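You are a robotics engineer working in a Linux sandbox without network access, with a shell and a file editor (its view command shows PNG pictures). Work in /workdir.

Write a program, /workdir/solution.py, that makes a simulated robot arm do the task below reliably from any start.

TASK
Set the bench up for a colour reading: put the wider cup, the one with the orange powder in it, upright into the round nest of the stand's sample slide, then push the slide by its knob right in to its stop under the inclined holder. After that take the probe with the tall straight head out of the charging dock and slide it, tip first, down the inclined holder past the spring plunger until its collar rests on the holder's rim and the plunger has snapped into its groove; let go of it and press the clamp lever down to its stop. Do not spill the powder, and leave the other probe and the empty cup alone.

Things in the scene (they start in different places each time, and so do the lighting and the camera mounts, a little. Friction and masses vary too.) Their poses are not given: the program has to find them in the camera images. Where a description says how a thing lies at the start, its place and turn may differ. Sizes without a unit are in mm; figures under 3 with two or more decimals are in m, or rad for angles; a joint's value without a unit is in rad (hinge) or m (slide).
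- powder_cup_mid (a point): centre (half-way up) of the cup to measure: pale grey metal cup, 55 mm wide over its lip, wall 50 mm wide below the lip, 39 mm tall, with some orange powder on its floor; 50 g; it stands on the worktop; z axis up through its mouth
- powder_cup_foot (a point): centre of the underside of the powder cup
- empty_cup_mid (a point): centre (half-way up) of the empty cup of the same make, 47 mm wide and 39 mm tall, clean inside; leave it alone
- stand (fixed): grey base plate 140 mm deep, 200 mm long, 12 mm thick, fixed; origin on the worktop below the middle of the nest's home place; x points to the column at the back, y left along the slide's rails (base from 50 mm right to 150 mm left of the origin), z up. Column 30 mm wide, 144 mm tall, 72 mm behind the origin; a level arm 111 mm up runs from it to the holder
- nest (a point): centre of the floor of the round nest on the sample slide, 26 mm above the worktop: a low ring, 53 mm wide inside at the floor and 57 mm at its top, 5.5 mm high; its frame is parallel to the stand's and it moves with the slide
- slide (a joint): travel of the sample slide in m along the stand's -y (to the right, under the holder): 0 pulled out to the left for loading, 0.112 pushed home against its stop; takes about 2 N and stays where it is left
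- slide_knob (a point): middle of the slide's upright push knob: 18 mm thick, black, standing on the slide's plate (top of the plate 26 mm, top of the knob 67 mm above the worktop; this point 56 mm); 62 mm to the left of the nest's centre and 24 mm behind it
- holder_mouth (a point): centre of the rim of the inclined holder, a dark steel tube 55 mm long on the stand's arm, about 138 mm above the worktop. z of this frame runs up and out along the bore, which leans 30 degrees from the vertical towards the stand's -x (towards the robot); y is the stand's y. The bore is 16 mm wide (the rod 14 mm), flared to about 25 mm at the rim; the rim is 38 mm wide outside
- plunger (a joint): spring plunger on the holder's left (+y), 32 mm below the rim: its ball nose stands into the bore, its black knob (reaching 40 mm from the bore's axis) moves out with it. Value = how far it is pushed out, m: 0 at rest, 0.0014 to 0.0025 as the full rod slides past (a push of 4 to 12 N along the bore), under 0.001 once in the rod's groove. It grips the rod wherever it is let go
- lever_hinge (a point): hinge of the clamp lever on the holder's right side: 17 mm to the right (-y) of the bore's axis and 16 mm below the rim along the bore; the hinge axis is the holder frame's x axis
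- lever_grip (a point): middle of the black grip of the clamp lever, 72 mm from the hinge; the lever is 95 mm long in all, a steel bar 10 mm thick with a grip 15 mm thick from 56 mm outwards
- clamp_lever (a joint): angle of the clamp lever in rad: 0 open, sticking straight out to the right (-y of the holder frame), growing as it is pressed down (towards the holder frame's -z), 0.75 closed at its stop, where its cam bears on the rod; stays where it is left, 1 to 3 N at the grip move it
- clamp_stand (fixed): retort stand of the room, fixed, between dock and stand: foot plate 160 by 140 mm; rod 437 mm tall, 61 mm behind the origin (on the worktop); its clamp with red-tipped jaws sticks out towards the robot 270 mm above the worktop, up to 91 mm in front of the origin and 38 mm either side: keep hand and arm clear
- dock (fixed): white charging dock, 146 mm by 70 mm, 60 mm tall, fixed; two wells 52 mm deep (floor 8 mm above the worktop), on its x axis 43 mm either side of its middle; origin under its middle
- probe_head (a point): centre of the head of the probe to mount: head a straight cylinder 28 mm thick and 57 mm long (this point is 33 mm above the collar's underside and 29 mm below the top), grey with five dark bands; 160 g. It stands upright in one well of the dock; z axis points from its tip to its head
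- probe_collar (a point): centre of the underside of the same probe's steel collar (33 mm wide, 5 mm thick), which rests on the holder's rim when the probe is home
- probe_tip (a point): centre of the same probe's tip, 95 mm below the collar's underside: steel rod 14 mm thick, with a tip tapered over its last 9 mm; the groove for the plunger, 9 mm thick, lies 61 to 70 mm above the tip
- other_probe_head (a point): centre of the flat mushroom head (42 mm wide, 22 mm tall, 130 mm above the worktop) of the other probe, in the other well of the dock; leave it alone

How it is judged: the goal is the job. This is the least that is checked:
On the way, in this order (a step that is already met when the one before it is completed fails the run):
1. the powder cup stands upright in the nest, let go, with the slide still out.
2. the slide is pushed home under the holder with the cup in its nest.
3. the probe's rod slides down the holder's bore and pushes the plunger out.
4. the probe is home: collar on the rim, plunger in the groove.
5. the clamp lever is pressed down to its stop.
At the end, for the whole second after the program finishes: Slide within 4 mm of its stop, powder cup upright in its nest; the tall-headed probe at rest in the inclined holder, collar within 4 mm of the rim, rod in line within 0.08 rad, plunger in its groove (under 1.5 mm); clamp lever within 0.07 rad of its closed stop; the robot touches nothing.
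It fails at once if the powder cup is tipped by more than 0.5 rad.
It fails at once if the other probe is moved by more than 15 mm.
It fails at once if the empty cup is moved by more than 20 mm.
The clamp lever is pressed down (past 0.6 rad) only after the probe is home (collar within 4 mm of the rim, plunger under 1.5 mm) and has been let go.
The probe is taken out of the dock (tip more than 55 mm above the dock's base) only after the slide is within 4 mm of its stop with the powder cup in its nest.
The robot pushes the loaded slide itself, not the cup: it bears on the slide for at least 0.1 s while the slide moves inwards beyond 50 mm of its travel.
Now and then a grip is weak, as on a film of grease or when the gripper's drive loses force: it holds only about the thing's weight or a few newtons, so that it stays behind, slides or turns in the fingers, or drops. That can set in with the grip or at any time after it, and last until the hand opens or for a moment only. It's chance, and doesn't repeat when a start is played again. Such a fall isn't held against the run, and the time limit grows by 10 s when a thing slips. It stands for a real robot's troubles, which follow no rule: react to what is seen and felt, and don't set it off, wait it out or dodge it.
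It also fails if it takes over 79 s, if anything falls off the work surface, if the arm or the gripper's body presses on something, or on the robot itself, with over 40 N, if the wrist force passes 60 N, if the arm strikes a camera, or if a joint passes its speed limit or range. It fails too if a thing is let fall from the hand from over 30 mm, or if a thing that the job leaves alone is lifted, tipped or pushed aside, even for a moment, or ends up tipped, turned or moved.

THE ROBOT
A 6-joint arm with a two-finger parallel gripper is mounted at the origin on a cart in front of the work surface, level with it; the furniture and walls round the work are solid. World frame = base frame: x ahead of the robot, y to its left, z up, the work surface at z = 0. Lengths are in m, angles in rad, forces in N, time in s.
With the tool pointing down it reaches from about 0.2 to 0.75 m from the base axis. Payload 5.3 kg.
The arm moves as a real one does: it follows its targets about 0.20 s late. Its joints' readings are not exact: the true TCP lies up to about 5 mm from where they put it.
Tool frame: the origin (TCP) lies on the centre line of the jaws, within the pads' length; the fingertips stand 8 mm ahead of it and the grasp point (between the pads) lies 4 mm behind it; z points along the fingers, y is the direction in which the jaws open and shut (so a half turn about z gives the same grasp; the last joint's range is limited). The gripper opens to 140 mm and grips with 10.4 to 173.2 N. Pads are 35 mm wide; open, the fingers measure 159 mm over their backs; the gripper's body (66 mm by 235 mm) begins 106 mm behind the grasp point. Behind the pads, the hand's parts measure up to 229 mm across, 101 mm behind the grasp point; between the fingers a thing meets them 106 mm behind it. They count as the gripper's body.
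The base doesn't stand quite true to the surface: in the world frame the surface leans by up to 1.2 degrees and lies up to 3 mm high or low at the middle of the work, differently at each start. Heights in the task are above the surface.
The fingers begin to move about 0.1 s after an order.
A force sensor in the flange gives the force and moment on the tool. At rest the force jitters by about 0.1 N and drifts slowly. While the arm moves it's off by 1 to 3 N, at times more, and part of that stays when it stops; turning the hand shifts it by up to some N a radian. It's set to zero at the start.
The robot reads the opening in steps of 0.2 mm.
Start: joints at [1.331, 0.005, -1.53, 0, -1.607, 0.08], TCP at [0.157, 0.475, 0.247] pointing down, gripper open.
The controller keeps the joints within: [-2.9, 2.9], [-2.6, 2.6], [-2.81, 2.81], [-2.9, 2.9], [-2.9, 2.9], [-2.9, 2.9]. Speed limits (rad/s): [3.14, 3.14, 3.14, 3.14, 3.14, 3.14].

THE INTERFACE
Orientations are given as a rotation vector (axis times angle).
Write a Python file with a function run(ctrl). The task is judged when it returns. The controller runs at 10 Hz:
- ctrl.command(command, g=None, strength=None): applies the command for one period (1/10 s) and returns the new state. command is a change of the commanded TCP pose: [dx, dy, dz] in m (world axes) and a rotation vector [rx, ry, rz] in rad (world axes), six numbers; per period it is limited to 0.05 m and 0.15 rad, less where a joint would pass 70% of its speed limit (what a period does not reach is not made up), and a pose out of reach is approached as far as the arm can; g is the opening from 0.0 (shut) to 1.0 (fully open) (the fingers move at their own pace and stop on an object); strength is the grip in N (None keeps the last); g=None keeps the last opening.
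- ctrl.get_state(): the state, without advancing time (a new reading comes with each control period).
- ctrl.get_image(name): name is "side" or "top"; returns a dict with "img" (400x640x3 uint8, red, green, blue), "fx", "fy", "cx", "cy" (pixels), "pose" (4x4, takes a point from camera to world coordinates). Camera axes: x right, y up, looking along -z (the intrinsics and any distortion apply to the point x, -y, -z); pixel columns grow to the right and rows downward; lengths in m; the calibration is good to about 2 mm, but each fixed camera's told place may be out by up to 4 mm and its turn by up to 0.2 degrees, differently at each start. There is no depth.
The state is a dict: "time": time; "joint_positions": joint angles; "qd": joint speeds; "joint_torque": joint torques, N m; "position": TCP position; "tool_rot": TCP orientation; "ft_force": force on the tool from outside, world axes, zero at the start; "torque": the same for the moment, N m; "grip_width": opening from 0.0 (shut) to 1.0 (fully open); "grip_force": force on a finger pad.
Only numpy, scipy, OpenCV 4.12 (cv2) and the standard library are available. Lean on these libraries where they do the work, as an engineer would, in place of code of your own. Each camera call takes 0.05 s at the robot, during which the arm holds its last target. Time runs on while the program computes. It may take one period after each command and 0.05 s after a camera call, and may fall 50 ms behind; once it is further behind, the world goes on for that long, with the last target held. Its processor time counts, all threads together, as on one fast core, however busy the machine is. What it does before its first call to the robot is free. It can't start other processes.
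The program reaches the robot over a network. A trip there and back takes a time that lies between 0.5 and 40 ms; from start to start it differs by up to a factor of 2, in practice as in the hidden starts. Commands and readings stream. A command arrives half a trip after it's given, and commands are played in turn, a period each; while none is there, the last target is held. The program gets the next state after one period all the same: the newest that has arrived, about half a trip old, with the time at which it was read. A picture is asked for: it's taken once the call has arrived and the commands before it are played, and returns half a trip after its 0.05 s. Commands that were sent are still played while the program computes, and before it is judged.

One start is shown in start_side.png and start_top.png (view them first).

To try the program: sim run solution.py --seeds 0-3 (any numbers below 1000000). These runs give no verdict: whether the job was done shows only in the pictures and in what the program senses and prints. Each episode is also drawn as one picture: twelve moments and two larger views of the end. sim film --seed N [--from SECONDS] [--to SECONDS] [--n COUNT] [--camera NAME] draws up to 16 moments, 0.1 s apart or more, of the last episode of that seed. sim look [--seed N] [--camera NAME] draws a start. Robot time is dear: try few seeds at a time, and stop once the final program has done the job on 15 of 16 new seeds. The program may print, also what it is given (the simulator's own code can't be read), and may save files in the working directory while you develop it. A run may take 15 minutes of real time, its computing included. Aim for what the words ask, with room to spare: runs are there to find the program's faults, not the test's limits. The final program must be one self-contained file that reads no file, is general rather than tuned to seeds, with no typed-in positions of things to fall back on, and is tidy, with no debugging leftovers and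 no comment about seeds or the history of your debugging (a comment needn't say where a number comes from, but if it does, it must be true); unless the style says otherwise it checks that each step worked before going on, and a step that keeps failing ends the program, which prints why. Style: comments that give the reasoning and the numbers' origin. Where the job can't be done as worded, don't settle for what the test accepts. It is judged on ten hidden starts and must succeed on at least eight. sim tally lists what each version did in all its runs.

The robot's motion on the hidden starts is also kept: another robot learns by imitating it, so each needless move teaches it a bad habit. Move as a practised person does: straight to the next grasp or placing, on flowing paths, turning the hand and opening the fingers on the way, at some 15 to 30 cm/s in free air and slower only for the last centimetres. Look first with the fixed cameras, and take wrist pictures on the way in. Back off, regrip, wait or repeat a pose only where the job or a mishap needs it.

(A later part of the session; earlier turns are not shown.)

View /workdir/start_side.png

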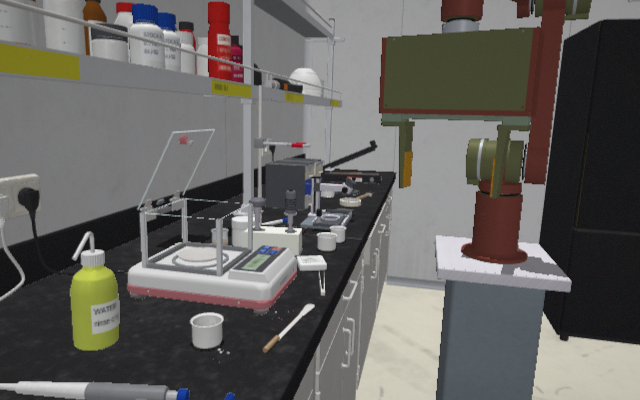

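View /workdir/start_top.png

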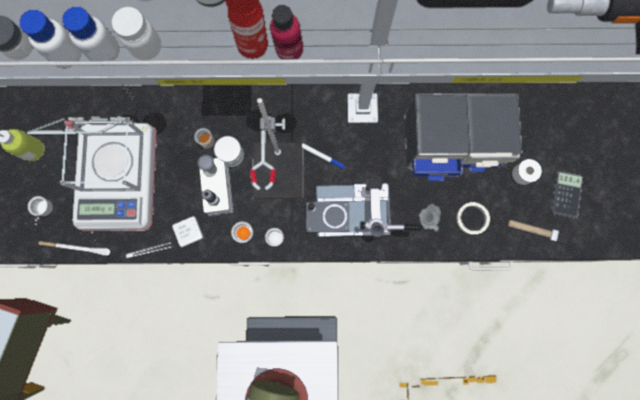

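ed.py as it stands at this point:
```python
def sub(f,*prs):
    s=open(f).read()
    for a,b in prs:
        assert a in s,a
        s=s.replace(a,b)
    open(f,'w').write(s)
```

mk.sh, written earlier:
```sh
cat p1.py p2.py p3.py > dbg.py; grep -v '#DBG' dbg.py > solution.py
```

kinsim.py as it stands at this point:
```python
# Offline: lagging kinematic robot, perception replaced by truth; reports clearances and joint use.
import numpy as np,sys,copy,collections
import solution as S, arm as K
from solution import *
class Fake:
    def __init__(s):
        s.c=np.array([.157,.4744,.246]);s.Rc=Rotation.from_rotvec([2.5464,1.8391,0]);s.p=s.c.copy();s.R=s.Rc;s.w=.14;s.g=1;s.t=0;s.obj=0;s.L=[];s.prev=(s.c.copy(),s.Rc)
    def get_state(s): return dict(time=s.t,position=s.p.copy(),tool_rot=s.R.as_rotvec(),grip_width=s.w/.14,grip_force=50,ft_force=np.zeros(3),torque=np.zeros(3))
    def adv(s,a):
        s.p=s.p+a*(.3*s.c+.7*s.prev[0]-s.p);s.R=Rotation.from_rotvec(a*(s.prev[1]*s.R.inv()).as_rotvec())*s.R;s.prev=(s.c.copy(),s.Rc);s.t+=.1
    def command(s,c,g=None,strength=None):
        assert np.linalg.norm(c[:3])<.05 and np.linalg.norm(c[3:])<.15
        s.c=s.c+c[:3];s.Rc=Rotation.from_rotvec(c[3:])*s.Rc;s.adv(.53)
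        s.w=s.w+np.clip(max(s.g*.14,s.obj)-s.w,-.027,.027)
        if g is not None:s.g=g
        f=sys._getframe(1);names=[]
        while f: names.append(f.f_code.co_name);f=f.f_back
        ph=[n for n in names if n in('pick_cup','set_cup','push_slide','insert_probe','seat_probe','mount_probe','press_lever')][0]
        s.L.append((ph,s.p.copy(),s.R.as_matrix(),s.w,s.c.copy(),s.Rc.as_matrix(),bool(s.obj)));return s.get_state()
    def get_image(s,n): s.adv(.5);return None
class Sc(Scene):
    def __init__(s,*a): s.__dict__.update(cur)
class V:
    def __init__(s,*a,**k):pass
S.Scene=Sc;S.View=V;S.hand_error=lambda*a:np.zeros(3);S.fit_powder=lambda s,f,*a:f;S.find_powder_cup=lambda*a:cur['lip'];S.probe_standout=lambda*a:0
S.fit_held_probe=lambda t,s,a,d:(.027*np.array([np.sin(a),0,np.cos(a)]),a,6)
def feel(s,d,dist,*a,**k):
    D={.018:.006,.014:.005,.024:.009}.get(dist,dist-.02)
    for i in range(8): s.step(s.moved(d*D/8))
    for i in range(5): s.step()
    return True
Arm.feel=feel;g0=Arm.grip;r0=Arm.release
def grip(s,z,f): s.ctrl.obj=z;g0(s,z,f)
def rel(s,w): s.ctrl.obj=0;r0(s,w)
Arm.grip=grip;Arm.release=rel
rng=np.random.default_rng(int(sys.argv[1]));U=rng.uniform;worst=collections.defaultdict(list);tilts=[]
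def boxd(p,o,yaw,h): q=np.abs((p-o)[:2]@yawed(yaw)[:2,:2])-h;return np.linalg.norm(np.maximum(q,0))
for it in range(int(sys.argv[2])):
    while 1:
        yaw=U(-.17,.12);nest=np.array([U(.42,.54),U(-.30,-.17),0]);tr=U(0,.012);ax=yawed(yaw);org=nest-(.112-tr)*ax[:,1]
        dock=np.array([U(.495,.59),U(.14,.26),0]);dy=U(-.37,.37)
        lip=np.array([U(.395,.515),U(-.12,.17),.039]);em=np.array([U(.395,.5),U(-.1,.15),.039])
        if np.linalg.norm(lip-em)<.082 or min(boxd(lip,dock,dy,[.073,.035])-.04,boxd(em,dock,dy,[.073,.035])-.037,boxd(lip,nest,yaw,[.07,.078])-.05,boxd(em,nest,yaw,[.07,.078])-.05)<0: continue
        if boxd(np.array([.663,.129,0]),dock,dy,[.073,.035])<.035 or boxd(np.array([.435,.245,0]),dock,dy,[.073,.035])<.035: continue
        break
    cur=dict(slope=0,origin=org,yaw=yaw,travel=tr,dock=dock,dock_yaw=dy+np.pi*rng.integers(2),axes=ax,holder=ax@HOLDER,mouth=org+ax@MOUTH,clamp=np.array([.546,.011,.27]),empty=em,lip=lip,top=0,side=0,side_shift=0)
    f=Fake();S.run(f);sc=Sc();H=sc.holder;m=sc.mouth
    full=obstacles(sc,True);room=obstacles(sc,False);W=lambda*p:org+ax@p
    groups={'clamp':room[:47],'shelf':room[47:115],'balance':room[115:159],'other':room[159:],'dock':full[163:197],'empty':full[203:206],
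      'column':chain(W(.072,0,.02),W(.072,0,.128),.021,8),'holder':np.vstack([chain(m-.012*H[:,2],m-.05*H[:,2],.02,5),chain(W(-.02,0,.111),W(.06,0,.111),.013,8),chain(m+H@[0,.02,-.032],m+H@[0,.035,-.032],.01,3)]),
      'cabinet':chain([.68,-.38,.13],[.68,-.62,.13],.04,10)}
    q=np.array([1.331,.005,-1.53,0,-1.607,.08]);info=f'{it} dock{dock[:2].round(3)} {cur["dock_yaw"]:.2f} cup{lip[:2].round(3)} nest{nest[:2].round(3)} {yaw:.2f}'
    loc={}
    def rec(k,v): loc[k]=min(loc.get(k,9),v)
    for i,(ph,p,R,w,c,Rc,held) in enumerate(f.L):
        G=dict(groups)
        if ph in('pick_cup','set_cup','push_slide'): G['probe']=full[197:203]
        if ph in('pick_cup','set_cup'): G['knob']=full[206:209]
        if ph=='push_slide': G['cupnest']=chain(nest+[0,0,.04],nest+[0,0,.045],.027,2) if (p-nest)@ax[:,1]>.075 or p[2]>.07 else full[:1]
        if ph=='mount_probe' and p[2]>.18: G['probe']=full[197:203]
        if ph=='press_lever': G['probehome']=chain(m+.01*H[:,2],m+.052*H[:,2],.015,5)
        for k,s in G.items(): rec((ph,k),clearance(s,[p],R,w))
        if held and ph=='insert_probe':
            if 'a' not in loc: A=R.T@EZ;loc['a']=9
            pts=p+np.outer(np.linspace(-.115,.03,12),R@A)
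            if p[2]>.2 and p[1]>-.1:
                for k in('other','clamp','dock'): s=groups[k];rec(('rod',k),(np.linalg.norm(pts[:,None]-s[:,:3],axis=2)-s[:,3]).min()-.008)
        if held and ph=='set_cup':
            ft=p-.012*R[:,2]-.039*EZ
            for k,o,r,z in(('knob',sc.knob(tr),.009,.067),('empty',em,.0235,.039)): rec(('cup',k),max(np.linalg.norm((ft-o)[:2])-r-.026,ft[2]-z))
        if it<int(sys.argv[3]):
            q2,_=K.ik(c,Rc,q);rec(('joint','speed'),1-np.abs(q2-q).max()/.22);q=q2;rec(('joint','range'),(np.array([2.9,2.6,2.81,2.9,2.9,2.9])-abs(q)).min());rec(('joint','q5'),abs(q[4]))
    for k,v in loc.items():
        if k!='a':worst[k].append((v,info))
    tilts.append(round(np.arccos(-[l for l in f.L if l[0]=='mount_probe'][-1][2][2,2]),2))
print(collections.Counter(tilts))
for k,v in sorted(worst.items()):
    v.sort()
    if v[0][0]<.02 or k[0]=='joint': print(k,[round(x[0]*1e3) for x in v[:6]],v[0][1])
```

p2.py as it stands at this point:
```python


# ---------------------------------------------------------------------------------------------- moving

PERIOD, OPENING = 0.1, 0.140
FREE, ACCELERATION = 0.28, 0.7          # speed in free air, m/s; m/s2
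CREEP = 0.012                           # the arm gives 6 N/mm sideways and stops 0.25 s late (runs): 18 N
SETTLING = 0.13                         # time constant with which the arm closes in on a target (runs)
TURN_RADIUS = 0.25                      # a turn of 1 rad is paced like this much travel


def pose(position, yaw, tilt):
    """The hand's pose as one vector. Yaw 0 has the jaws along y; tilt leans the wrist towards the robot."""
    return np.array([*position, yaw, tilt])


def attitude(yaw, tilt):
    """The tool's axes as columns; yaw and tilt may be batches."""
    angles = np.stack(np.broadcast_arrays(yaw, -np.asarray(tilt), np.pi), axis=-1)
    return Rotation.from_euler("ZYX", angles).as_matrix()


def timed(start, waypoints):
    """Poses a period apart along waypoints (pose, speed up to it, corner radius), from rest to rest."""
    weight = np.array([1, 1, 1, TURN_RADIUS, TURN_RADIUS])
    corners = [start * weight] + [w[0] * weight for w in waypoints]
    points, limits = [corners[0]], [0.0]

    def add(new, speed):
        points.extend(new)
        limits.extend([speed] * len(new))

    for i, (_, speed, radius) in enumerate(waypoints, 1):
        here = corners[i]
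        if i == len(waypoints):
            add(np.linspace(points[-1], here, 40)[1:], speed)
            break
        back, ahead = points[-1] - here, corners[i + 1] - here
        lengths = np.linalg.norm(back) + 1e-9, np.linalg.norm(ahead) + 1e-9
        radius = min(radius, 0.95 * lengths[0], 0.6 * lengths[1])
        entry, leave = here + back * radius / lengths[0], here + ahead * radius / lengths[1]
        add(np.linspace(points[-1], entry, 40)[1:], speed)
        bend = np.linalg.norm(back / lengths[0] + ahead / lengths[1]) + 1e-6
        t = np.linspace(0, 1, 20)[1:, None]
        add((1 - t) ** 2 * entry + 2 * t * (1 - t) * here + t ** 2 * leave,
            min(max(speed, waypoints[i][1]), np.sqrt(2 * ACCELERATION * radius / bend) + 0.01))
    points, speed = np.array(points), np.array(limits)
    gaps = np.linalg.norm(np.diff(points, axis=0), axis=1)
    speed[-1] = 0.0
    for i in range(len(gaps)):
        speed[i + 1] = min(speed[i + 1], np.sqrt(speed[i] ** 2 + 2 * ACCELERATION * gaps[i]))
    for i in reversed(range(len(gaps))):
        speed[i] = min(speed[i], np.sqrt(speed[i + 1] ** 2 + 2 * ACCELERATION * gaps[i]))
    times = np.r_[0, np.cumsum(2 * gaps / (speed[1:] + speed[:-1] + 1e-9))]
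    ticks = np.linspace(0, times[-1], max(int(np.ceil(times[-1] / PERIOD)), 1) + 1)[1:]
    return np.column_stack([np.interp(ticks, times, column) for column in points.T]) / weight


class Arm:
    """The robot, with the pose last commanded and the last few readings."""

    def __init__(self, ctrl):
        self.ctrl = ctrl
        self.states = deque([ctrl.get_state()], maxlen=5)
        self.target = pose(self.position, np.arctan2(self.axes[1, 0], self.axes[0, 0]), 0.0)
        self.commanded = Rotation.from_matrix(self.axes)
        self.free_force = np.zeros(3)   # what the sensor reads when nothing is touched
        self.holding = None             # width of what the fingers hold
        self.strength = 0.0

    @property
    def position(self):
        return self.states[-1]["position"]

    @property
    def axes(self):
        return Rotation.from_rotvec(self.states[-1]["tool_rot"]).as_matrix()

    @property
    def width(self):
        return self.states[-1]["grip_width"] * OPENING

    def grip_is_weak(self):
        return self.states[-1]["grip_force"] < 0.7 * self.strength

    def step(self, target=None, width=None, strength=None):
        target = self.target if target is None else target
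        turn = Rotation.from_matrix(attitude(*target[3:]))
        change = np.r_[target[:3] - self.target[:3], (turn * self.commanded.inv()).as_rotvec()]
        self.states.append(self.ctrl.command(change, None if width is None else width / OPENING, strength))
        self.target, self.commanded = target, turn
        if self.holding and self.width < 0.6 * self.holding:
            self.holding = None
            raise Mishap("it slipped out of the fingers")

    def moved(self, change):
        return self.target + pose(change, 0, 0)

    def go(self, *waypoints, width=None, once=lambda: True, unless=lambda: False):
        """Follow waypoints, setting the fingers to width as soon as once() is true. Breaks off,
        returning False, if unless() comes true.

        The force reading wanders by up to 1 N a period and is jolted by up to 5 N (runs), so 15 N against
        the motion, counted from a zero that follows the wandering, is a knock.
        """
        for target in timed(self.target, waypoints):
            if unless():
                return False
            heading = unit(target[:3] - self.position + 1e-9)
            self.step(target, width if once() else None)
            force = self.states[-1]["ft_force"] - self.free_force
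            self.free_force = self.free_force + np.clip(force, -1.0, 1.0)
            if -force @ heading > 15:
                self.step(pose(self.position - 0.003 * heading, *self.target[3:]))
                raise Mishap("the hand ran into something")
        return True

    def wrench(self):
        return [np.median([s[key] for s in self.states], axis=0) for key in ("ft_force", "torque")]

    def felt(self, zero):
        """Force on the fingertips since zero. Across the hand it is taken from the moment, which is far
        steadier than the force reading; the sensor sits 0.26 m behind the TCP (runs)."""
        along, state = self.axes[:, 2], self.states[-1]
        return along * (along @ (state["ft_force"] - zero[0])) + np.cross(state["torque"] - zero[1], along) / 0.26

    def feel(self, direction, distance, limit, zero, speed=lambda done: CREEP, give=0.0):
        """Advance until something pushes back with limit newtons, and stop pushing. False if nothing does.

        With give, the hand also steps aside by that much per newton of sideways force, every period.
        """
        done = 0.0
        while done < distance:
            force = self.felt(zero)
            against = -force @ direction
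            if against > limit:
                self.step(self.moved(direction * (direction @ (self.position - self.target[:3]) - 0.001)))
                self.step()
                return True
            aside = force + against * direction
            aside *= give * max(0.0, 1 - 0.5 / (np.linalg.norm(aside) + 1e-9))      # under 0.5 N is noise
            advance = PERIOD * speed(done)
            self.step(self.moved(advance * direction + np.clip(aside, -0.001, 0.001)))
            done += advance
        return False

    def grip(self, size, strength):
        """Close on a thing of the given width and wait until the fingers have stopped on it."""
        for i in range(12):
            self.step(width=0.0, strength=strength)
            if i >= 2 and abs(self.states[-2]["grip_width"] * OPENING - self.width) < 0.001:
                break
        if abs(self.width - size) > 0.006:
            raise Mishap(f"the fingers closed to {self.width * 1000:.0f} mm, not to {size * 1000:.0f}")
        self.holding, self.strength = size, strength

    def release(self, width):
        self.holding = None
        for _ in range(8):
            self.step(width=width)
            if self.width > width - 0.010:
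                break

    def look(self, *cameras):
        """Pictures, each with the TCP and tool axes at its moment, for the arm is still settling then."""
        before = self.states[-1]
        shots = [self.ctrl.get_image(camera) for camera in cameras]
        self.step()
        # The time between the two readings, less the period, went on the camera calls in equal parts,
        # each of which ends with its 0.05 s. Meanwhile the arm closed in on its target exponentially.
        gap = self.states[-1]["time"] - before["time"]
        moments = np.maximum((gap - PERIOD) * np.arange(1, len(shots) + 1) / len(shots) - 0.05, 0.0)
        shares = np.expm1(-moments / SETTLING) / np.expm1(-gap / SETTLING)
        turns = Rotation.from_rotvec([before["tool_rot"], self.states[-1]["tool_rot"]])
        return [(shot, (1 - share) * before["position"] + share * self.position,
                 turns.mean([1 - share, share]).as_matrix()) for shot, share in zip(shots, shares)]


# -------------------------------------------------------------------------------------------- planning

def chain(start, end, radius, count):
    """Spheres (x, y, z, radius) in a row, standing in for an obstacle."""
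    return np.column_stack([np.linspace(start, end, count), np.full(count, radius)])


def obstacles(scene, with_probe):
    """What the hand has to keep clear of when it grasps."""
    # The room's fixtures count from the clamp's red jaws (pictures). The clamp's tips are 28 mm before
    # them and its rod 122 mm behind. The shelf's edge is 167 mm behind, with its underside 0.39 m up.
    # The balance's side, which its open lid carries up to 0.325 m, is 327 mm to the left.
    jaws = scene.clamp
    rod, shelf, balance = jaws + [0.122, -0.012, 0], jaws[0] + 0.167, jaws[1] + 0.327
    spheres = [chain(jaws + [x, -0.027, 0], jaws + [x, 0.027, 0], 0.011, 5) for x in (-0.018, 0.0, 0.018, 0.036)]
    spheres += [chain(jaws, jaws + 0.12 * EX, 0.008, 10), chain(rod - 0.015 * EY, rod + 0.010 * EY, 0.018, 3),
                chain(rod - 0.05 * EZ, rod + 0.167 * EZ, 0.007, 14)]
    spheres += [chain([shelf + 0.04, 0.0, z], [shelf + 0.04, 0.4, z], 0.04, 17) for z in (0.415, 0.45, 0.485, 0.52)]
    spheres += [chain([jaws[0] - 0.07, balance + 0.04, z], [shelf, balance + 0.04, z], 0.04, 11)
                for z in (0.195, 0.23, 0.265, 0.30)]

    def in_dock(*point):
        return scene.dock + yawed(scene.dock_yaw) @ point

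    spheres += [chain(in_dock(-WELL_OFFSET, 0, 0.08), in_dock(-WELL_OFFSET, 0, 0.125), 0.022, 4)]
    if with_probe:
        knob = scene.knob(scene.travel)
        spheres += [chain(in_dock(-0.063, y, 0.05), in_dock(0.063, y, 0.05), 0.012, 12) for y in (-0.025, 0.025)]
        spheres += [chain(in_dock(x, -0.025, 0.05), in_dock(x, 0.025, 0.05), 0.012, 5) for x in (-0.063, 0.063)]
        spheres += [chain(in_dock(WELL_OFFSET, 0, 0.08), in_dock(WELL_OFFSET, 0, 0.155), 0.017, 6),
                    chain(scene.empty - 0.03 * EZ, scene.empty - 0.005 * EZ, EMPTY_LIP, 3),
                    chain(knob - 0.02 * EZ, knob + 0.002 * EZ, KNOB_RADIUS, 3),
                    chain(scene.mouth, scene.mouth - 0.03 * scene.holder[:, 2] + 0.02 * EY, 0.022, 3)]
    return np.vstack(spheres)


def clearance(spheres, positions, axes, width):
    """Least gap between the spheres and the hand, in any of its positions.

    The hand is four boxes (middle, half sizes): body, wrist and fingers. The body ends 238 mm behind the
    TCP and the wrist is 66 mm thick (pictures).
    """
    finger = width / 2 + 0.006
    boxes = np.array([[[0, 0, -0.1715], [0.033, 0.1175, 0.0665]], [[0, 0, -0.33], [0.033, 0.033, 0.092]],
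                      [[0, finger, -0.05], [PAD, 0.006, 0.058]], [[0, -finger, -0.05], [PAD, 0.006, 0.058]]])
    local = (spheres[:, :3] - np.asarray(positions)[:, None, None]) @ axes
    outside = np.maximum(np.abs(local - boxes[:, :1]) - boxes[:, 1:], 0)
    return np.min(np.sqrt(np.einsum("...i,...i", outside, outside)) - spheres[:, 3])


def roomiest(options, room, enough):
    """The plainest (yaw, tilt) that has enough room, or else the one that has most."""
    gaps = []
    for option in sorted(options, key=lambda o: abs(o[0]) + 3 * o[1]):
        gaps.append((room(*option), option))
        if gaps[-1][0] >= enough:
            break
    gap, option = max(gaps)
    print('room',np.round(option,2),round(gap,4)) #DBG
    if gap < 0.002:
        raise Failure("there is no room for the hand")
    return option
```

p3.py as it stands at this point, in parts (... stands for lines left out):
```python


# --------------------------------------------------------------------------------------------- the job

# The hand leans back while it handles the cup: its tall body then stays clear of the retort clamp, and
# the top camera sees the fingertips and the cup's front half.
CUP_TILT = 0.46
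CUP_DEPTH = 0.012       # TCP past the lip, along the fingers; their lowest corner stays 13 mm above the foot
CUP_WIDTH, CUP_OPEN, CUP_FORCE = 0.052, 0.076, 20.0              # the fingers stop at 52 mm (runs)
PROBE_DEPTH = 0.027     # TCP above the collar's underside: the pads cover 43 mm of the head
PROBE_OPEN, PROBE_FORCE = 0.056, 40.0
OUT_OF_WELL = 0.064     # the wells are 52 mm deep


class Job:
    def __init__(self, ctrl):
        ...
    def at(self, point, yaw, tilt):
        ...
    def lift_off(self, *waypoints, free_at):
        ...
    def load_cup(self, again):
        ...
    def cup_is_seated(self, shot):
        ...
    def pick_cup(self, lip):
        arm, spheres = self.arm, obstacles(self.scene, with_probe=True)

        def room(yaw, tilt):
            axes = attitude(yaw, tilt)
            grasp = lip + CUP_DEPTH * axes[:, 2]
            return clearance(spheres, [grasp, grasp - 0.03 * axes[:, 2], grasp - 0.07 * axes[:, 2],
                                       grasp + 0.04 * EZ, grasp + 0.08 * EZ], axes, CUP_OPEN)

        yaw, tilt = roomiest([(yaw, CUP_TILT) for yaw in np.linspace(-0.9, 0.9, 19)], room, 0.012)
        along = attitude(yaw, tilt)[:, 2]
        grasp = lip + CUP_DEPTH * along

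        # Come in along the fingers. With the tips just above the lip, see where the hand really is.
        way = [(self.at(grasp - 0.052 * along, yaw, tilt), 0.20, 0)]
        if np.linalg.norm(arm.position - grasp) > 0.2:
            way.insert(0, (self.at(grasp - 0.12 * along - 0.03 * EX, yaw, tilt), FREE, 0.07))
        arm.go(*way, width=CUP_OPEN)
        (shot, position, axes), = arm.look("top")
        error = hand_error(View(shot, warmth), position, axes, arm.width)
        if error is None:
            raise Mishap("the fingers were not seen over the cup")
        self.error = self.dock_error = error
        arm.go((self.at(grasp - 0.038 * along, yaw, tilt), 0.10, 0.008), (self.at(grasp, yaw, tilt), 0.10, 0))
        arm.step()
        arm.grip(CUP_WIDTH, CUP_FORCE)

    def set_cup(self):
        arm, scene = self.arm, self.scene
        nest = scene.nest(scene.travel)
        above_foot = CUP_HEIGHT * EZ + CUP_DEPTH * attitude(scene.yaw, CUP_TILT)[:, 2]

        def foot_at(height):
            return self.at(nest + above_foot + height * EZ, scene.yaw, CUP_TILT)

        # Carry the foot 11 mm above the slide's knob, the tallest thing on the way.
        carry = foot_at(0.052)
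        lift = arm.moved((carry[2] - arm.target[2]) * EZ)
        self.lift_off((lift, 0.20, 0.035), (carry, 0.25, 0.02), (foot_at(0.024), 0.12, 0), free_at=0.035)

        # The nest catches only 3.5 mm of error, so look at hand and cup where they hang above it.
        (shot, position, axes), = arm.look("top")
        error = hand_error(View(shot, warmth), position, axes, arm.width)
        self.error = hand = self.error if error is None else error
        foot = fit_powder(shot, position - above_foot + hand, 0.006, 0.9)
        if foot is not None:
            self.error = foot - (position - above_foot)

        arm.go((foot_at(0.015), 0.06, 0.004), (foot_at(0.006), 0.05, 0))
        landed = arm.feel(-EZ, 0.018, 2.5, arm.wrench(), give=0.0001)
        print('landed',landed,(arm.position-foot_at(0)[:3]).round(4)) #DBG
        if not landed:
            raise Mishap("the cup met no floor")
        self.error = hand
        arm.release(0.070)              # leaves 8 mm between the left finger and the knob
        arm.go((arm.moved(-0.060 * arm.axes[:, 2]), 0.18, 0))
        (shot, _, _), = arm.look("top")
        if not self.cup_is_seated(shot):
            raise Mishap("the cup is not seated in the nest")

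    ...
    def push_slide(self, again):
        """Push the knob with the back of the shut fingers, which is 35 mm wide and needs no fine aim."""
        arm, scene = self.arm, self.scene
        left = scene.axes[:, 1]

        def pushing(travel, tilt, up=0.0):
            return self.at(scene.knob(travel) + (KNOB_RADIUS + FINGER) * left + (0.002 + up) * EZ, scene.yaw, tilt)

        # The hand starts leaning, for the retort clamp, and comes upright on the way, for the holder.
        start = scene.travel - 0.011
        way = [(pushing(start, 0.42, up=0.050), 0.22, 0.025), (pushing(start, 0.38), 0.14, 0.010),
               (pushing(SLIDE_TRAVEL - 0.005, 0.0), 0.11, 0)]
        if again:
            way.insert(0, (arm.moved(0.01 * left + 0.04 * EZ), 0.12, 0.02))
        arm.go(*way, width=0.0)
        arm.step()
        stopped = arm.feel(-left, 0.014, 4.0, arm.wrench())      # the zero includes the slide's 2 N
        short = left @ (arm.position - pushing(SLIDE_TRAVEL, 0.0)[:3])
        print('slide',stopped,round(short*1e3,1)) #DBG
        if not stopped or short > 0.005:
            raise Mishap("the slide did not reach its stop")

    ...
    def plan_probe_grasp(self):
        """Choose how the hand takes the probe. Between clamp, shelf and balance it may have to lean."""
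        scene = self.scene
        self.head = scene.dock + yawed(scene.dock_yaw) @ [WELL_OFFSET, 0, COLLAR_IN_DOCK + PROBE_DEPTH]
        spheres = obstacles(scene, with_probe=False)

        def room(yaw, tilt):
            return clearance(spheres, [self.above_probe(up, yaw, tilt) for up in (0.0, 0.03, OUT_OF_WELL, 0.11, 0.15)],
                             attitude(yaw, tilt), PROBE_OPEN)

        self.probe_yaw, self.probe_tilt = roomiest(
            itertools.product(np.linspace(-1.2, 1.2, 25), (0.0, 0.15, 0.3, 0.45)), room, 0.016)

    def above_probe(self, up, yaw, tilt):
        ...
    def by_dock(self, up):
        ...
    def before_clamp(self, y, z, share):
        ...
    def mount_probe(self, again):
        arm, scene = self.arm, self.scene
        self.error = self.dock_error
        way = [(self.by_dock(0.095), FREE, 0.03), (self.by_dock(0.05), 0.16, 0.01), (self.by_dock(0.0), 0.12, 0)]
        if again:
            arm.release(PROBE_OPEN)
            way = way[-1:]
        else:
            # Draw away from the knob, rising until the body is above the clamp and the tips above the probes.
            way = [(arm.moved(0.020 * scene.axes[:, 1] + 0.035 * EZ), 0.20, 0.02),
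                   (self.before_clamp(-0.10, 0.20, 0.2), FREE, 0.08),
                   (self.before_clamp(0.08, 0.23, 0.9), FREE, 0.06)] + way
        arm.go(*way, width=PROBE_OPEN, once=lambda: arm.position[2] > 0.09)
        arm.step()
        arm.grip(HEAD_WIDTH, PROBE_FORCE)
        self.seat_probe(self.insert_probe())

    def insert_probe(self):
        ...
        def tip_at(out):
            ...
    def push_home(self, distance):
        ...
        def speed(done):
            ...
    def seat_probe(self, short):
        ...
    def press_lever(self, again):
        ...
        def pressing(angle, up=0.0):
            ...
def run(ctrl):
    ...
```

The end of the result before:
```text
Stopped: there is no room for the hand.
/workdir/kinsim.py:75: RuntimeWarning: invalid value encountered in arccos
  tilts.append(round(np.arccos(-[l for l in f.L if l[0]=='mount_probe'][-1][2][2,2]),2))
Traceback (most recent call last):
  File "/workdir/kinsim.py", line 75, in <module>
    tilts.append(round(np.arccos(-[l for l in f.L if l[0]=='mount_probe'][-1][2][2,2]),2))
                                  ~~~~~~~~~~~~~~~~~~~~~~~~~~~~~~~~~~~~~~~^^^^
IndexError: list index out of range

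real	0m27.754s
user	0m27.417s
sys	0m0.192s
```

```bash
cd /workdir; python3 - <<'E'
from ed import sub
sub('kinsim.py',("    tilts.append(round(np.arccos(-[l for l in f.L if l[0]=='mount_probe'][-1][2][2,2]),2))","    z=[l for l in f.L if l[0]=='mount_probe']\n    if not z: print(info,'empty',em.round(3),len(f.L));continue\n    tilts.append(round(float(np.arccos(min(1,-z[-1][2][2,2]))),2))"))
E
time OMP_NUM_THREADS=1 python3 kinsim.py 0 200 25
```

```text
Stopped: there is no room for the hand.
7 dock[0.536 0.201] 2.92 cup[0.489 0.132] nest[ 0.451 -0.28 ] 0.07 empty [0.428 0.027 0.039] 0
Stopped: there is no room for the hand.
32 dock[0.539 0.196] 3.04 cup[0.481 0.116] nest[ 0.538 -0.268] -0.09 empty [ 0.409 -0.09   0.039] 0
Stopped: there is no room for the hand.
89 dock[0.561 0.219] -0.14 cup[0.508 0.142] nest[ 0.537 -0.24 ] -0.03 empty [ 0.402 -0.062  0.039] 0
Counter({0.0: 139, 0.3: 32, 0.15: 21, 0.45: 5})
('cup', 'knob') [8, 8, 9, 9, 9, 9] 176 dock[0.533 0.197] 2.79 cup[ 0.511 -0.087] nest[ 0.497 -0.215] -0.16
('insert_probe', 'balance') [16, 16, 16, 16, 16, 16] 154 dock[0.566 0.217] 3.28 cup[0.402 0.14 ] nest[ 0.536 -0.289] 0.08
('insert_probe', 'clamp') [16, 16, 16, 16, 17, 17] 33 dock[0.545 0.164] -0.20 cup[0.448 0.041] nest[ 0.499 -0.3  ] -0.04
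('insert_probe', 'holder') [11, 11, 11, 11, 11, 13] 113 dock[0.583 0.238] 0.14 cup[0.47  0.083] nest[ 0.462 -0.217] 0.01
('insert_probe', 'shelf') [16, 17, 19, 20, 20, 21] 70 dock[0.552 0.234] 0.34 cup[ 0.462 -0.049] nest[ 0.504 -0.279] 0.11
('joint', 'q5') [623, 636, 646, 647, 650, 650] 11 dock[0.586 0.226] 3.45 cup[0.508 0.113] nest[ 0.476 -0.192] 0.08
('joint', 'range') [211, 217, 222, 248, 250, 267] 14 dock[0.567 0.199] 0.25 cup[0.395 0.073] nest[ 0.425 -0.195] -0.04
('joint', 'speed') [366, 373, 382, 394, 394, 426] 24 dock[0.588 0.23 ] -0.28 cup[0.508 0.124] nest[ 0.447 -0.192] 0.07
('mount_probe', 'balance') [16, 16, 16, 16, 16, 16] 154 dock[0.566 0.217] 3.28 cup[0.402 0.14 ] nest[ 0.536 -0.289] 0.08
('mount_probe', 'clamp') [-11, -7, -3, -1, 0, 2] 193 dock[0.577 0.225] 3.50 cup[0.398 0.008] nest[ 0.54  -0.186] -0.02
('mount_probe', 'column') [17, 17, 17, 17, 17, 17] 91 dock[0.506 0.143] 3.42 cup[0.465 0.051] nest[ 0.46  -0.213] 0.10
('mount_probe', 'probe') [18, 18, 18, 18, 18, 18] 16 dock[0.538 0.175] 3.16 cup[ 0.497 -0.068] nest[ 0.521 -0.234] -0.06
('mount_probe', 'shelf') [19, 21, 22, 22, 23, 23] 70 dock[0.552 0.234] 0.34 cup[ 0.462 -0.049] nest[ 0.504 -0.279] 0.11
('pick_cup', 'dock') [4, 6, 8, 11, 12, 12] 91 dock[0.506 0.143] 3.42 cup[0.465 0.051] nest[ 0.46  -0.213] 0.10
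('pick_cup', 'empty') [12, 12, 13, 13, 13, 13] 27 dock[0.531 0.151] 3.03 cup[0.417 0.096] nest[ 0.463 -0.184] -0.03
('pick_cup', 'knob') [12, 22, 24, 25, 27, 27] 176 dock[0.533 0.197] 2.79 cup[ 0.511 -0.087] nest[ 0.497 -0.215] -0.16
('pick_cup', 'other') [10, 14, 15, 15, 16, 16] 164 dock[0.551 0.245] 0.23 cup[0.502 0.138] nest[ 0.531 -0.233] -0.03
('pick_cup', 'probe') [13, 13, 17, 19, 20, 23] 134 dock[0.529 0.161] 2.89 cup[0.507 0.048] nest[ 0.477 -0.241] -0.13
('press_lever', 'holder') [19, 19, 19, 19, 19, 21] 113 dock[0.583 0.238] 0.14 cup[0.47  0.083] nest[ 0.462 -0.217] 0.01
('press_lever', 'probehome') [9, 9, 9, 9, 9, 9] 55 dock[0.585 0.241] 3.33 cup[0.487 0.106] nest[ 0.439 -0.208] 0.12
('push_slide', 'clamp') [-11, -11, -11, -11, -11, -11] 139 dock[0.547 0.208] 2.84 cup[0.467 0.064] nest[ 0.529 -0.197] -0.16
('push_slide', 'column') [17, 17, 17, 17, 17, 17] 9 dock[0.523 0.188] 3.49 cup[0.404 0.107] nest[ 0.527 -0.29 ] 0.08
('push_slide', 'cupnest') [-11, -11, -11, -11, -11, -11] 139 dock[0.547 0.208] 2.84 cup[0.467 0.064] nest[ 0.529 -0.197] -0.16
('push_slide', 'empty') [14, 22, 26, 32, 40, 44] 76 dock[0.551 0.204] -0.06 cup[0.408 0.113] nest[ 0.471 -0.177] 0.03
('push_slide', 'holder') [8, 9, 9, 9, 9, 9] 196 dock[0.556 0.234] 0.07 cup[0.44  0.024] nest[ 0.471 -0.238] -0.04
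('seat_probe', 'holder') [7, 7, 7, 7, 7, 9] 113 dock[0.583 0.238] 0.14 cup[0.47  0.083] nest[ 0.462 -0.217] 0.01
('set_cup', 'dock') [-3, 6, 6, 6, 8, 9] 91 dock[0.506 0.143] 3.42 cup[0.465 0.051] nest[ 0.46  -0.213] 0.10
('set_cup', 'empty') [16, 17, 18, 19, 19, 19] 27 dock[0.531 0.151] 3.03 cup[0.417 0.096] nest[ 0.463 -0.184] -0.03
('set_cup', 'holder') [-3, -3, -3, -3, -3, -3] 109 dock[0.564 0.259] 3.28 cup[ 0.504 -0.002] nest[ 0.424 -0.207] 0.03
('set_cup', 'knob') [6, 6, 6, 6, 6, 6] 130 dock[0.552 0.207] 2.83 cup[0.504 0.101] nest[ 0.431 -0.275] -0.06
('set_cup', 'other') [10, 14, 15, 15, 16, 17] 164 dock[0.551 0.245] 0.23 cup[0.502 0.138] nest[ 0.531 -0.233] -0.03
('set_cup', 'probe') [13, 13, 16, 18, 20, 23] 134 dock[0.529 0.161] 2.89 cup[0.507 0.048] nest[ 0.477 -0.241] -0.13

real	2m36.151s
user	2m35.998s
sys	0m0.112s
```

```bash
cd /workdir; python3 - <<'E'
from ed import sub
s=open('p2.py').read()
a=s.index('def obstacles(');b=s.index('def clearance')
s=s[:a]+'''def fixtures(scene):
    """The room's obstacles, counted from the clamp's red jaws (pictures).

    The clamp's tips are 28 mm before the jaws and its rod 122 mm behind. The shelf's edge is 167 mm behind,
    with its underside 0.39 m up. The balance's side, which its lid carries up to 0.325 m, is 327 mm left.
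    """
    jaws = scene.clamp
    rod, shelf, balance = jaws + [0.122, -0.012, 0], jaws[0] + 0.167, jaws[1] + 0.327
    return np.vstack(
        [chain(jaws + [x, -0.027, 0], jaws + [x, 0.027, 0], 0.011, 5) for x in (-0.018, 0.0, 0.018, 0.036)]
        + [chain(jaws, jaws + 0.12 * EX, 0.008, 10), chain(rod - 0.015 * EY, rod + 0.010 * EY, 0.018, 3),
           chain(rod - 0.05 * EZ, rod + 0.167 * EZ, 0.007, 14)]
        + [chain([shelf + 0.04, 0.0, z], [shelf + 0.04, 0.4, z], 0.04, 17) for z in (0.415, 0.45, 0.485, 0.52)]
        + [chain([jaws[0] - 0.07, balance + 0.04, z], [shelf, balance + 0.04, z], 0.04, 11)
           for z in (0.195, 0.23, 0.265, 0.30)])


def in_dock(scene, *point):
    return scene.dock + yawed(scene.dock_yaw) @ point


def other_probe(scene):
    return chain(in_dock(scene, -WELL_OFFSET, 0, 0.08), in_dock(scene, -WELL_OFFSET, 0, 0.125), 0.022, 4)


def holder_and_column(scene):
    across, left, bore = scene.holder.T
    rim = [scene.mouth - 0.008 * bore + 0.011 * (np.cos(a) * across + np.sin(a) * left) for a in np.arange(0, 6, 0.785)]
    column = scene.origin + scene.axes @ [0.072, 0, 0.136]
    return np.vstack([np.column_stack([rim, np.full(8, 0.008)])]
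                     + [chain(column + y * left - 0.01 * EX, column + y * left + 0.01 * EX, 0.009, 2) for y in (-0.01, 0.01)])


def around_cup(scene):
    """Everything that may stand near the powder cup."""
    knob = scene.knob(scene.travel)
    return np.vstack(
        [fixtures(scene), other_probe(scene), holder_and_column(scene),
         chain(in_dock(scene, WELL_OFFSET, 0, 0.08), in_dock(scene, WELL_OFFSET, 0, 0.155), 0.017, 6),
         chain(scene.empty - 0.03 * EZ, scene.empty - 0.005 * EZ, EMPTY_LIP, 3),
         chain(knob - 0.02 * EZ, knob + 0.002 * EZ, KNOB_RADIUS, 3)]
        + [chain(in_dock(scene, -0.063, y, 0.05), in_dock(scene, 0.063, y, 0.05), 0.012, 12) for y in (-0.025, 0.025)]
        + [chain(in_dock(scene, x, -0.025, 0.05), in_dock(scene, x, 0.025, 0.05), 0.012, 5) for x in (-0.063, 0.063)])


'''+s[b:]
open('p2.py','w').write(s)
sub('p3.py',('obstacles(self.scene, with_probe=True)','around_cup(self.scene)'),('obstacles(scene, with_probe=False)','np.vstack([fixtures(scene), other_probe(scene)])'),
('np.linspace(-0.9, 0.9, 19)','np.linspace(-1.2, 1.2, 25)'),
('scene.dock + yawed(scene.dock_yaw) @ [WELL_OFFSET, 0, COLLAR_IN_DOCK + PROBE_DEPTH]','in_dock(scene, WELL_OFFSET, 0, COLLAR_IN_DOCK + PROBE_DEPTH)'),
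("CUP_DEPTH = 0.012       # TCP past the lip, along the fingers; their lowest corner stays 13 mm above the foot","CUP_DEPTH = 0.010       # TCP past the lip; any deeper and the body would near the holder at the nest"),
('''        left = scene.axes[:, 1]

        def pushing(travel, tilt, up=0.0):
            return self.at(scene.knob(travel) + (KNOB_RADIUS + FINGER) * left + (0.002 + up) * EZ, scene.yaw, tilt)

        # The hand starts leaning, for the retort clamp, and comes upright on the way, for the holder.
        start = scene.travel - 0.011
        way = [(pushing(start, 0.42, up=0.050), 0.22, 0.025), (pushing(start, 0.38), 0.14, 0.010),
               (pushing(SLIDE_TRAVEL - 0.005, 0.0), 0.11, 0)]
''','''        left, start = scene.axes[:, 1], scene.travel - 0.012

        def pushing(travel, skew, tilt, up=0.0):
            back = (KNOB_RADIUS + FINGER) * yawed(scene.yaw + skew)[:, 1]
            return self.at(scene.knob(travel) + back + (0.002 + up) * EZ, scene.yaw + skew, tilt)

        # The body is about as long as the gap between retort clamp and holder. Where they are close, the
        # hand is skewed and leans a little, so that its ends pass in front of one and behind the other.
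        spheres = np.vstack([fixtures(scene), holder_and_column(scene)])

        def room(skew, tilt):
            way = [pushing(start, skew, tilt, up=0.04)] + [pushing(t, skew, tilt) for t in np.linspace(start, SLIDE_TRAVEL, 5)]
            return clearance(spheres, np.array(way)[:, :3] + self.error, attitude(scene.yaw + skew, tilt), 0.0)

        hand = roomiest(itertools.product((0.0, 0.2, 0.35, 0.5), (0.0, 0.1, 0.2, 0.3)), room, 0.015)
        way = [(pushing(start, *hand, up=0.050), 0.22, 0.025), (pushing(start, *hand), 0.14, 0.010),
               (pushing(SLIDE_TRAVEL - 0.005, *hand), 0.11, 0)]
'''),('pushing(SLIDE_TRAVEL, 0.0)[:3]','pushing(SLIDE_TRAVEL, *hand)[:3]'),
('''            way = [(arm.moved(0.020 * scene.axes[:, 1] + 0.035 * EZ), 0.20, 0.02),
                   (self.before_clamp(-0.10, 0.20, 0.2), FREE, 0.08),
''','''            beside = min(arm.target[1] + 0.08 - scene.clamp[1], -0.15)
            way = [(arm.moved(0.015 * scene.axes[:, 1] + 0.035 * EZ), 0.20, 0.02),
                   (self.before_clamp(beside, 0.18, 0.0), FREE, 0.08),
'''),('''        self.error = hand
''','''        self.error = hand
'''))
s=open('kinsim.py').read()
a=s.index('    full=obstacles');b=s.index('    q=np.array')
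s=s[:a]+'''    full=around_cup(sc);W=lambda*p:org+ax@p
    groups={'clamp':full[:47],'shelf':full[47:115],'balance':full[115:159],'other':full[159:163],'stand':full[163:175],'dock':full[187:],'empty':full[181:184],
      'holder':np.vstack([chain(m-.02*H[:,2],m-.05*H[:,2],.02,5),chain(W(-.02,0,.111),W(.06,0,.111),.013,8),chain(m+H@[0,.02,-.032],m+H@[0,.035,-.032],.01,3)]),
      'cabinet':chain([.68,-.38,.13],[.68,-.62,.13],.04,10)}
'''+s[b:]
s=s.replace('full[197:203]','full[175:181]').replace('full[206:209]','full[184:187]').replace('else full[:1]','else full[60:61]').replace('[.073,.035])-.04,','[.073,.035])-.05,').replace('-.012*R[:,2]','-.01*R[:,2]').replace('v[0][0]<.02','v[0][0]<.014')
open('kinsim.py','w').write(s)
E
sh mk.sh; for i in 1 2 3; do OMP_NUM_THREADS=1 python3 kinsim.py $i 100 4 > ks$i.txt & done; wait; cat ks?.txt
```

```text
Stopped: there is no room for the hand.
23 dock[0.55  0.259] 3.43 cup[0.515 0.157] nest[ 0.475 -0.172] -0.13 empty [ 0.465 -0.024  0.039] 0
Counter({0.0: 81, 0.3: 9, 0.15: 8, 0.45: 1})
('cup', 'knob') [8, 10, 10, 10, 10, 10] 8 dock[0.55  0.256] 3.11 cup[ 0.495 -0.104] nest[ 0.487 -0.235] -0.01
('insert_probe', 'stand') [14, 16, 16, 16, 16, 16] 28 dock[0.583 0.248] -0.00 cup[0.465 0.035] nest[ 0.533 -0.226] -0.07
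('joint', 'q5') [637, 677, 785, 815] 0 dock[0.546 0.173] -0.25 cup[0.511 0.03 ] nest[ 0.538 -0.175] -0.03
('joint', 'range') [220, 378, 451, 599] 2 dock[0.582 0.223] 3.14 cup[0.404 0.022] nest[ 0.515 -0.201] 0.05
('joint', 'speed') [359, 465, 481, 528] 3 dock[0.553 0.144] 2.91 cup[0.476 0.045] nest[ 0.485 -0.199] 0.11
('pick_cup', 'dock') [4, 12, 14, 14, 15, 16] 1 dock[0.539 0.147] 3.25 cup[0.497 0.052] nest[ 0.53  -0.295] 0.01
('pick_cup', 'empty') [13, 13, 13, 14, 14, 15] 5 dock[0.557 0.213] 2.80 cup[0.447 0.079] nest[ 0.455 -0.287] -0.09
('pick_cup', 'knob') [12, 35, 39, 39, 53, 54] 8 dock[0.55  0.256] 3.11 cup[ 0.495 -0.104] nest[ 0.487 -0.235] -0.01
('pick_cup', 'other') [13, 14, 15, 17, 18, 19] 76 dock[0.51  0.164] 0.01 cup[0.509 0.011] nest[ 0.429 -0.236] -0.11
('press_lever', 'probehome') [9, 9, 9, 9, 9, 9] 30 dock[0.548 0.178] 3.39 cup[ 0.451 -0.073] nest[ 0.433 -0.239] 0.08
('push_slide', 'holder') [8, 8, 9, 9, 9, 9] 9 dock[0.534 0.176] 3.37 cup[ 0.451 -0.041] nest[ 0.497 -0.25 ] -0.03
('seat_probe', 'stand') [12, 15, 15, 15, 15, 15] 28 dock[0.583 0.248] -0.00 cup[0.465 0.035] nest[ 0.533 -0.226] -0.07
('set_cup', 'dock') [10, 11, 12, 13, 16, 19] 1 dock[0.539 0.147] 3.25 cup[0.497 0.052] nest[ 0.53  -0.295] 0.01
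('set_cup', 'holder') [7, 7, 7, 7, 7, 7] 74 dock[0.503 0.148] 0.31 cup[0.499 0.013] nest[ 0.458 -0.223] 0.03
('set_cup', 'knob') [6, 6, 6, 6, 6, 6] 14 dock[0.502 0.151] 3.39 cup[ 0.457 -0.083] nest[ 0.441 -0.291] -0.11
('set_cup', 'other') [13, 14, 15, 17, 18, 19] 76 dock[0.51  0.164] 0.01 cup[0.509 0.011] nest[ 0.429 -0.236] -0.11
('set_cup', 'stand') [7, 7, 7, 7, 7, 7] 74 dock[0.503 0.148] 0.31 cup[0.499 0.013] nest[ 0.458 -0.223] 0.03
Counter({0.0: 76, 0.3: 13, 0.15: 11})
('cup', 'knob') [8, 8, 10, 10, 10, 10] 45 dock[0.563 0.233] 2.87 cup[ 0.509 -0.041] nest[ 0.473 -0.173] -0.07
('joint', 'q5') [769, 775, 788, 813] 1 dock[0.587 0.222] -0.08 cup[ 0.417 -0.02 ] nest[ 0.5   -0.245] -0.04
('joint', 'range') [238, 258, 259, 324] 0 dock[0.552 0.227] -0.23 cup[ 0.402 -0.04 ] nest[ 0.456 -0.194] -0.09
('joint', 'speed') [379, 454, 474, 477] 2 dock[0.511 0.162] 0.08 cup[ 0.409 -0.114] nest[ 0.512 -0.247] 0.00
('pick_cup', 'dock') [10, 13, 14, 14, 16, 24] 93 dock[0.512 0.148] 3.05 cup[0.47  0.062] nest[ 0.518 -0.18 ] -0.06
('pick_cup', 'empty') [12, 12, 13, 13, 13, 13] 7 dock[0.569 0.24 ] -0.11 cup[ 0.497 -0.105] nest[ 0.446 -0.297] 0.02
('pick_cup', 'knob') [13, 15, 39, 42, 44, 45] 45 dock[0.563 0.233] 2.87 cup[ 0.509 -0.041] nest[ 0.473 -0.173] -0.07
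('pick_cup', 'probe') [13, 16, 18, 20, 21, 30] 18 dock[0.504 0.183] 3.47 cup[ 0.474 -0.013] nest[ 0.459 -0.196] 0.05
('press_lever', 'probehome') [9, 9, 9, 9, 9, 9] 15 dock[0.505 0.158] 3.19 cup[ 0.513 -0.035] nest[ 0.445 -0.267] 0.12
('push_slide', 'holder') [8, 9, 9, 9, 9, 9] 25 dock[0.57  0.256] 3.08 cup[0.507 0.038] nest[ 0.537 -0.194] -0.07
('set_cup', 'dock') [10, 12, 23, 24, 24, 25] 16 dock[0.552 0.203] 2.82 cup[0.445 0.15 ] nest[ 0.448 -0.267] -0.10
('set_cup', 'holder') [7, 7, 7, 7, 7, 7] 26 dock[0.533 0.201] 3.43 cup[ 0.483 -0.044] nest[ 0.468 -0.178] 0.08
('set_cup', 'knob') [6, 6, 6, 6, 6, 6] 56 dock[0.561 0.235] 3.12 cup[0.476 0.056] nest[ 0.432 -0.274] -0.15
('set_cup', 'stand') [7, 7, 7, 7, 7, 7] 26 dock[0.533 0.201] 3.43 cup[ 0.483 -0.044] nest[ 0.468 -0.178] 0.08
Counter({0.0: 73, 0.15: 17, 0.3: 9, 0.45: 1})
('cup', 'knob') [6, 8, 8, 8, 8, 9] 72 dock[0.542 0.185] 2.86 cup[ 0.418 -0.105] nest[ 0.422 -0.237] 0.04
('insert_probe', 'stand') [14, 16, 16, 16, 16, 16] 43 dock[0.587 0.251] 0.03 cup[0.42  0.088] nest[ 0.427 -0.284] -0.00
('joint', 'q5') [652, 668, 686, 760] 2 dock[0.527 0.167] 0.03 cup[ 0.507 -0.083] nest[ 0.449 -0.281] 0.10
('joint', 'range') [400, 447, 488, 504] 3 dock[0.559 0.189] 2.97 cup[ 0.479 -0.031] nest[ 0.47 -0.19] -0.15
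('joint', 'speed') [339, 444, 451, 488] 0 dock[0.514 0.162] 0.18 cup[0.485 0.044] nest[ 0.487 -0.248] -0.09
('pick_cup', 'dock') [4, 9, 11, 13, 13, 18] 67 dock[0.527 0.149] -0.12 cup[0.49  0.065] nest[ 0.463 -0.296] 0.09
('pick_cup', 'empty') [13, 13, 13, 14, 16, 16] 4 dock[0.576 0.259] 2.95 cup[ 0.427 -0.062] nest[ 0.443 -0.281] 0.10
('pick_cup', 'knob') [12, 13, 13, 16, 18, 20] 72 dock[0.542 0.185] 2.86 cup[ 0.418 -0.105] nest[ 0.422 -0.237] 0.04
('pick_cup', 'other') [13, 14, 17, 28, 30, 38] 0 dock[0.514 0.162] 0.18 cup[0.485 0.044] nest[ 0.487 -0.248] -0.09
('press_lever', 'probehome') [9, 9, 9, 9, 9, 9] 27 dock[0.543 0.193] 3.01 cup[0.44  0.046] nest[ 0.424 -0.182] 0.11
('push_slide', 'clamp') [7, 17, 18, 18, 18, 19] 56 dock[0.578 0.198] 0.01 cup[ 0.396 -0.117] nest[ 0.533 -0.186] -0.16
('push_slide', 'holder') [8, 8, 8, 9, 9, 9] 87 dock[0.585 0.196] 3.36 cup[0.439 0.022] nest[ 0.534 -0.249] 0.10
('seat_probe', 'stand') [12, 15, 15, 15, 15, 15] 43 dock[0.587 0.251] 0.03 cup[0.42  0.088] nest[ 0.427 -0.284] -0.00
('set_cup', 'dock') [8, 9, 9, 11, 13, 16] 57 dock[0.557 0.205] 3.45 cup[0.49  0.099] nest[ 0.448 -0.18 ] 0.03
('set_cup', 'holder') [7, 7, 7, 7, 7, 7] 33 dock[0.581 0.242] 3.26 cup[ 0.482 -0.11 ] nest[ 0.459 -0.243] 0.00
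('set_cup', 'knob') [6, 6, 6, 6, 6, 6] 17 dock[0.549 0.25 ] 3.48 cup[0.467 0.145] nest[ 0.431 -0.28 ] -0.06
('set_cup', 'other') [13, 14, 17, 25, 30, 38] 0 dock[0.514 0.162] 0.18 cup[0.485 0.044] nest[ 0.487 -0.248] -0.09
('set_cup', 'stand') [7, 7, 7, 7, 7, 7] 33 dock[0.581 0.242] 3.26 cup[ 0.482 -0.11 ] nest[ 0.459 -0.243] 0.00
```

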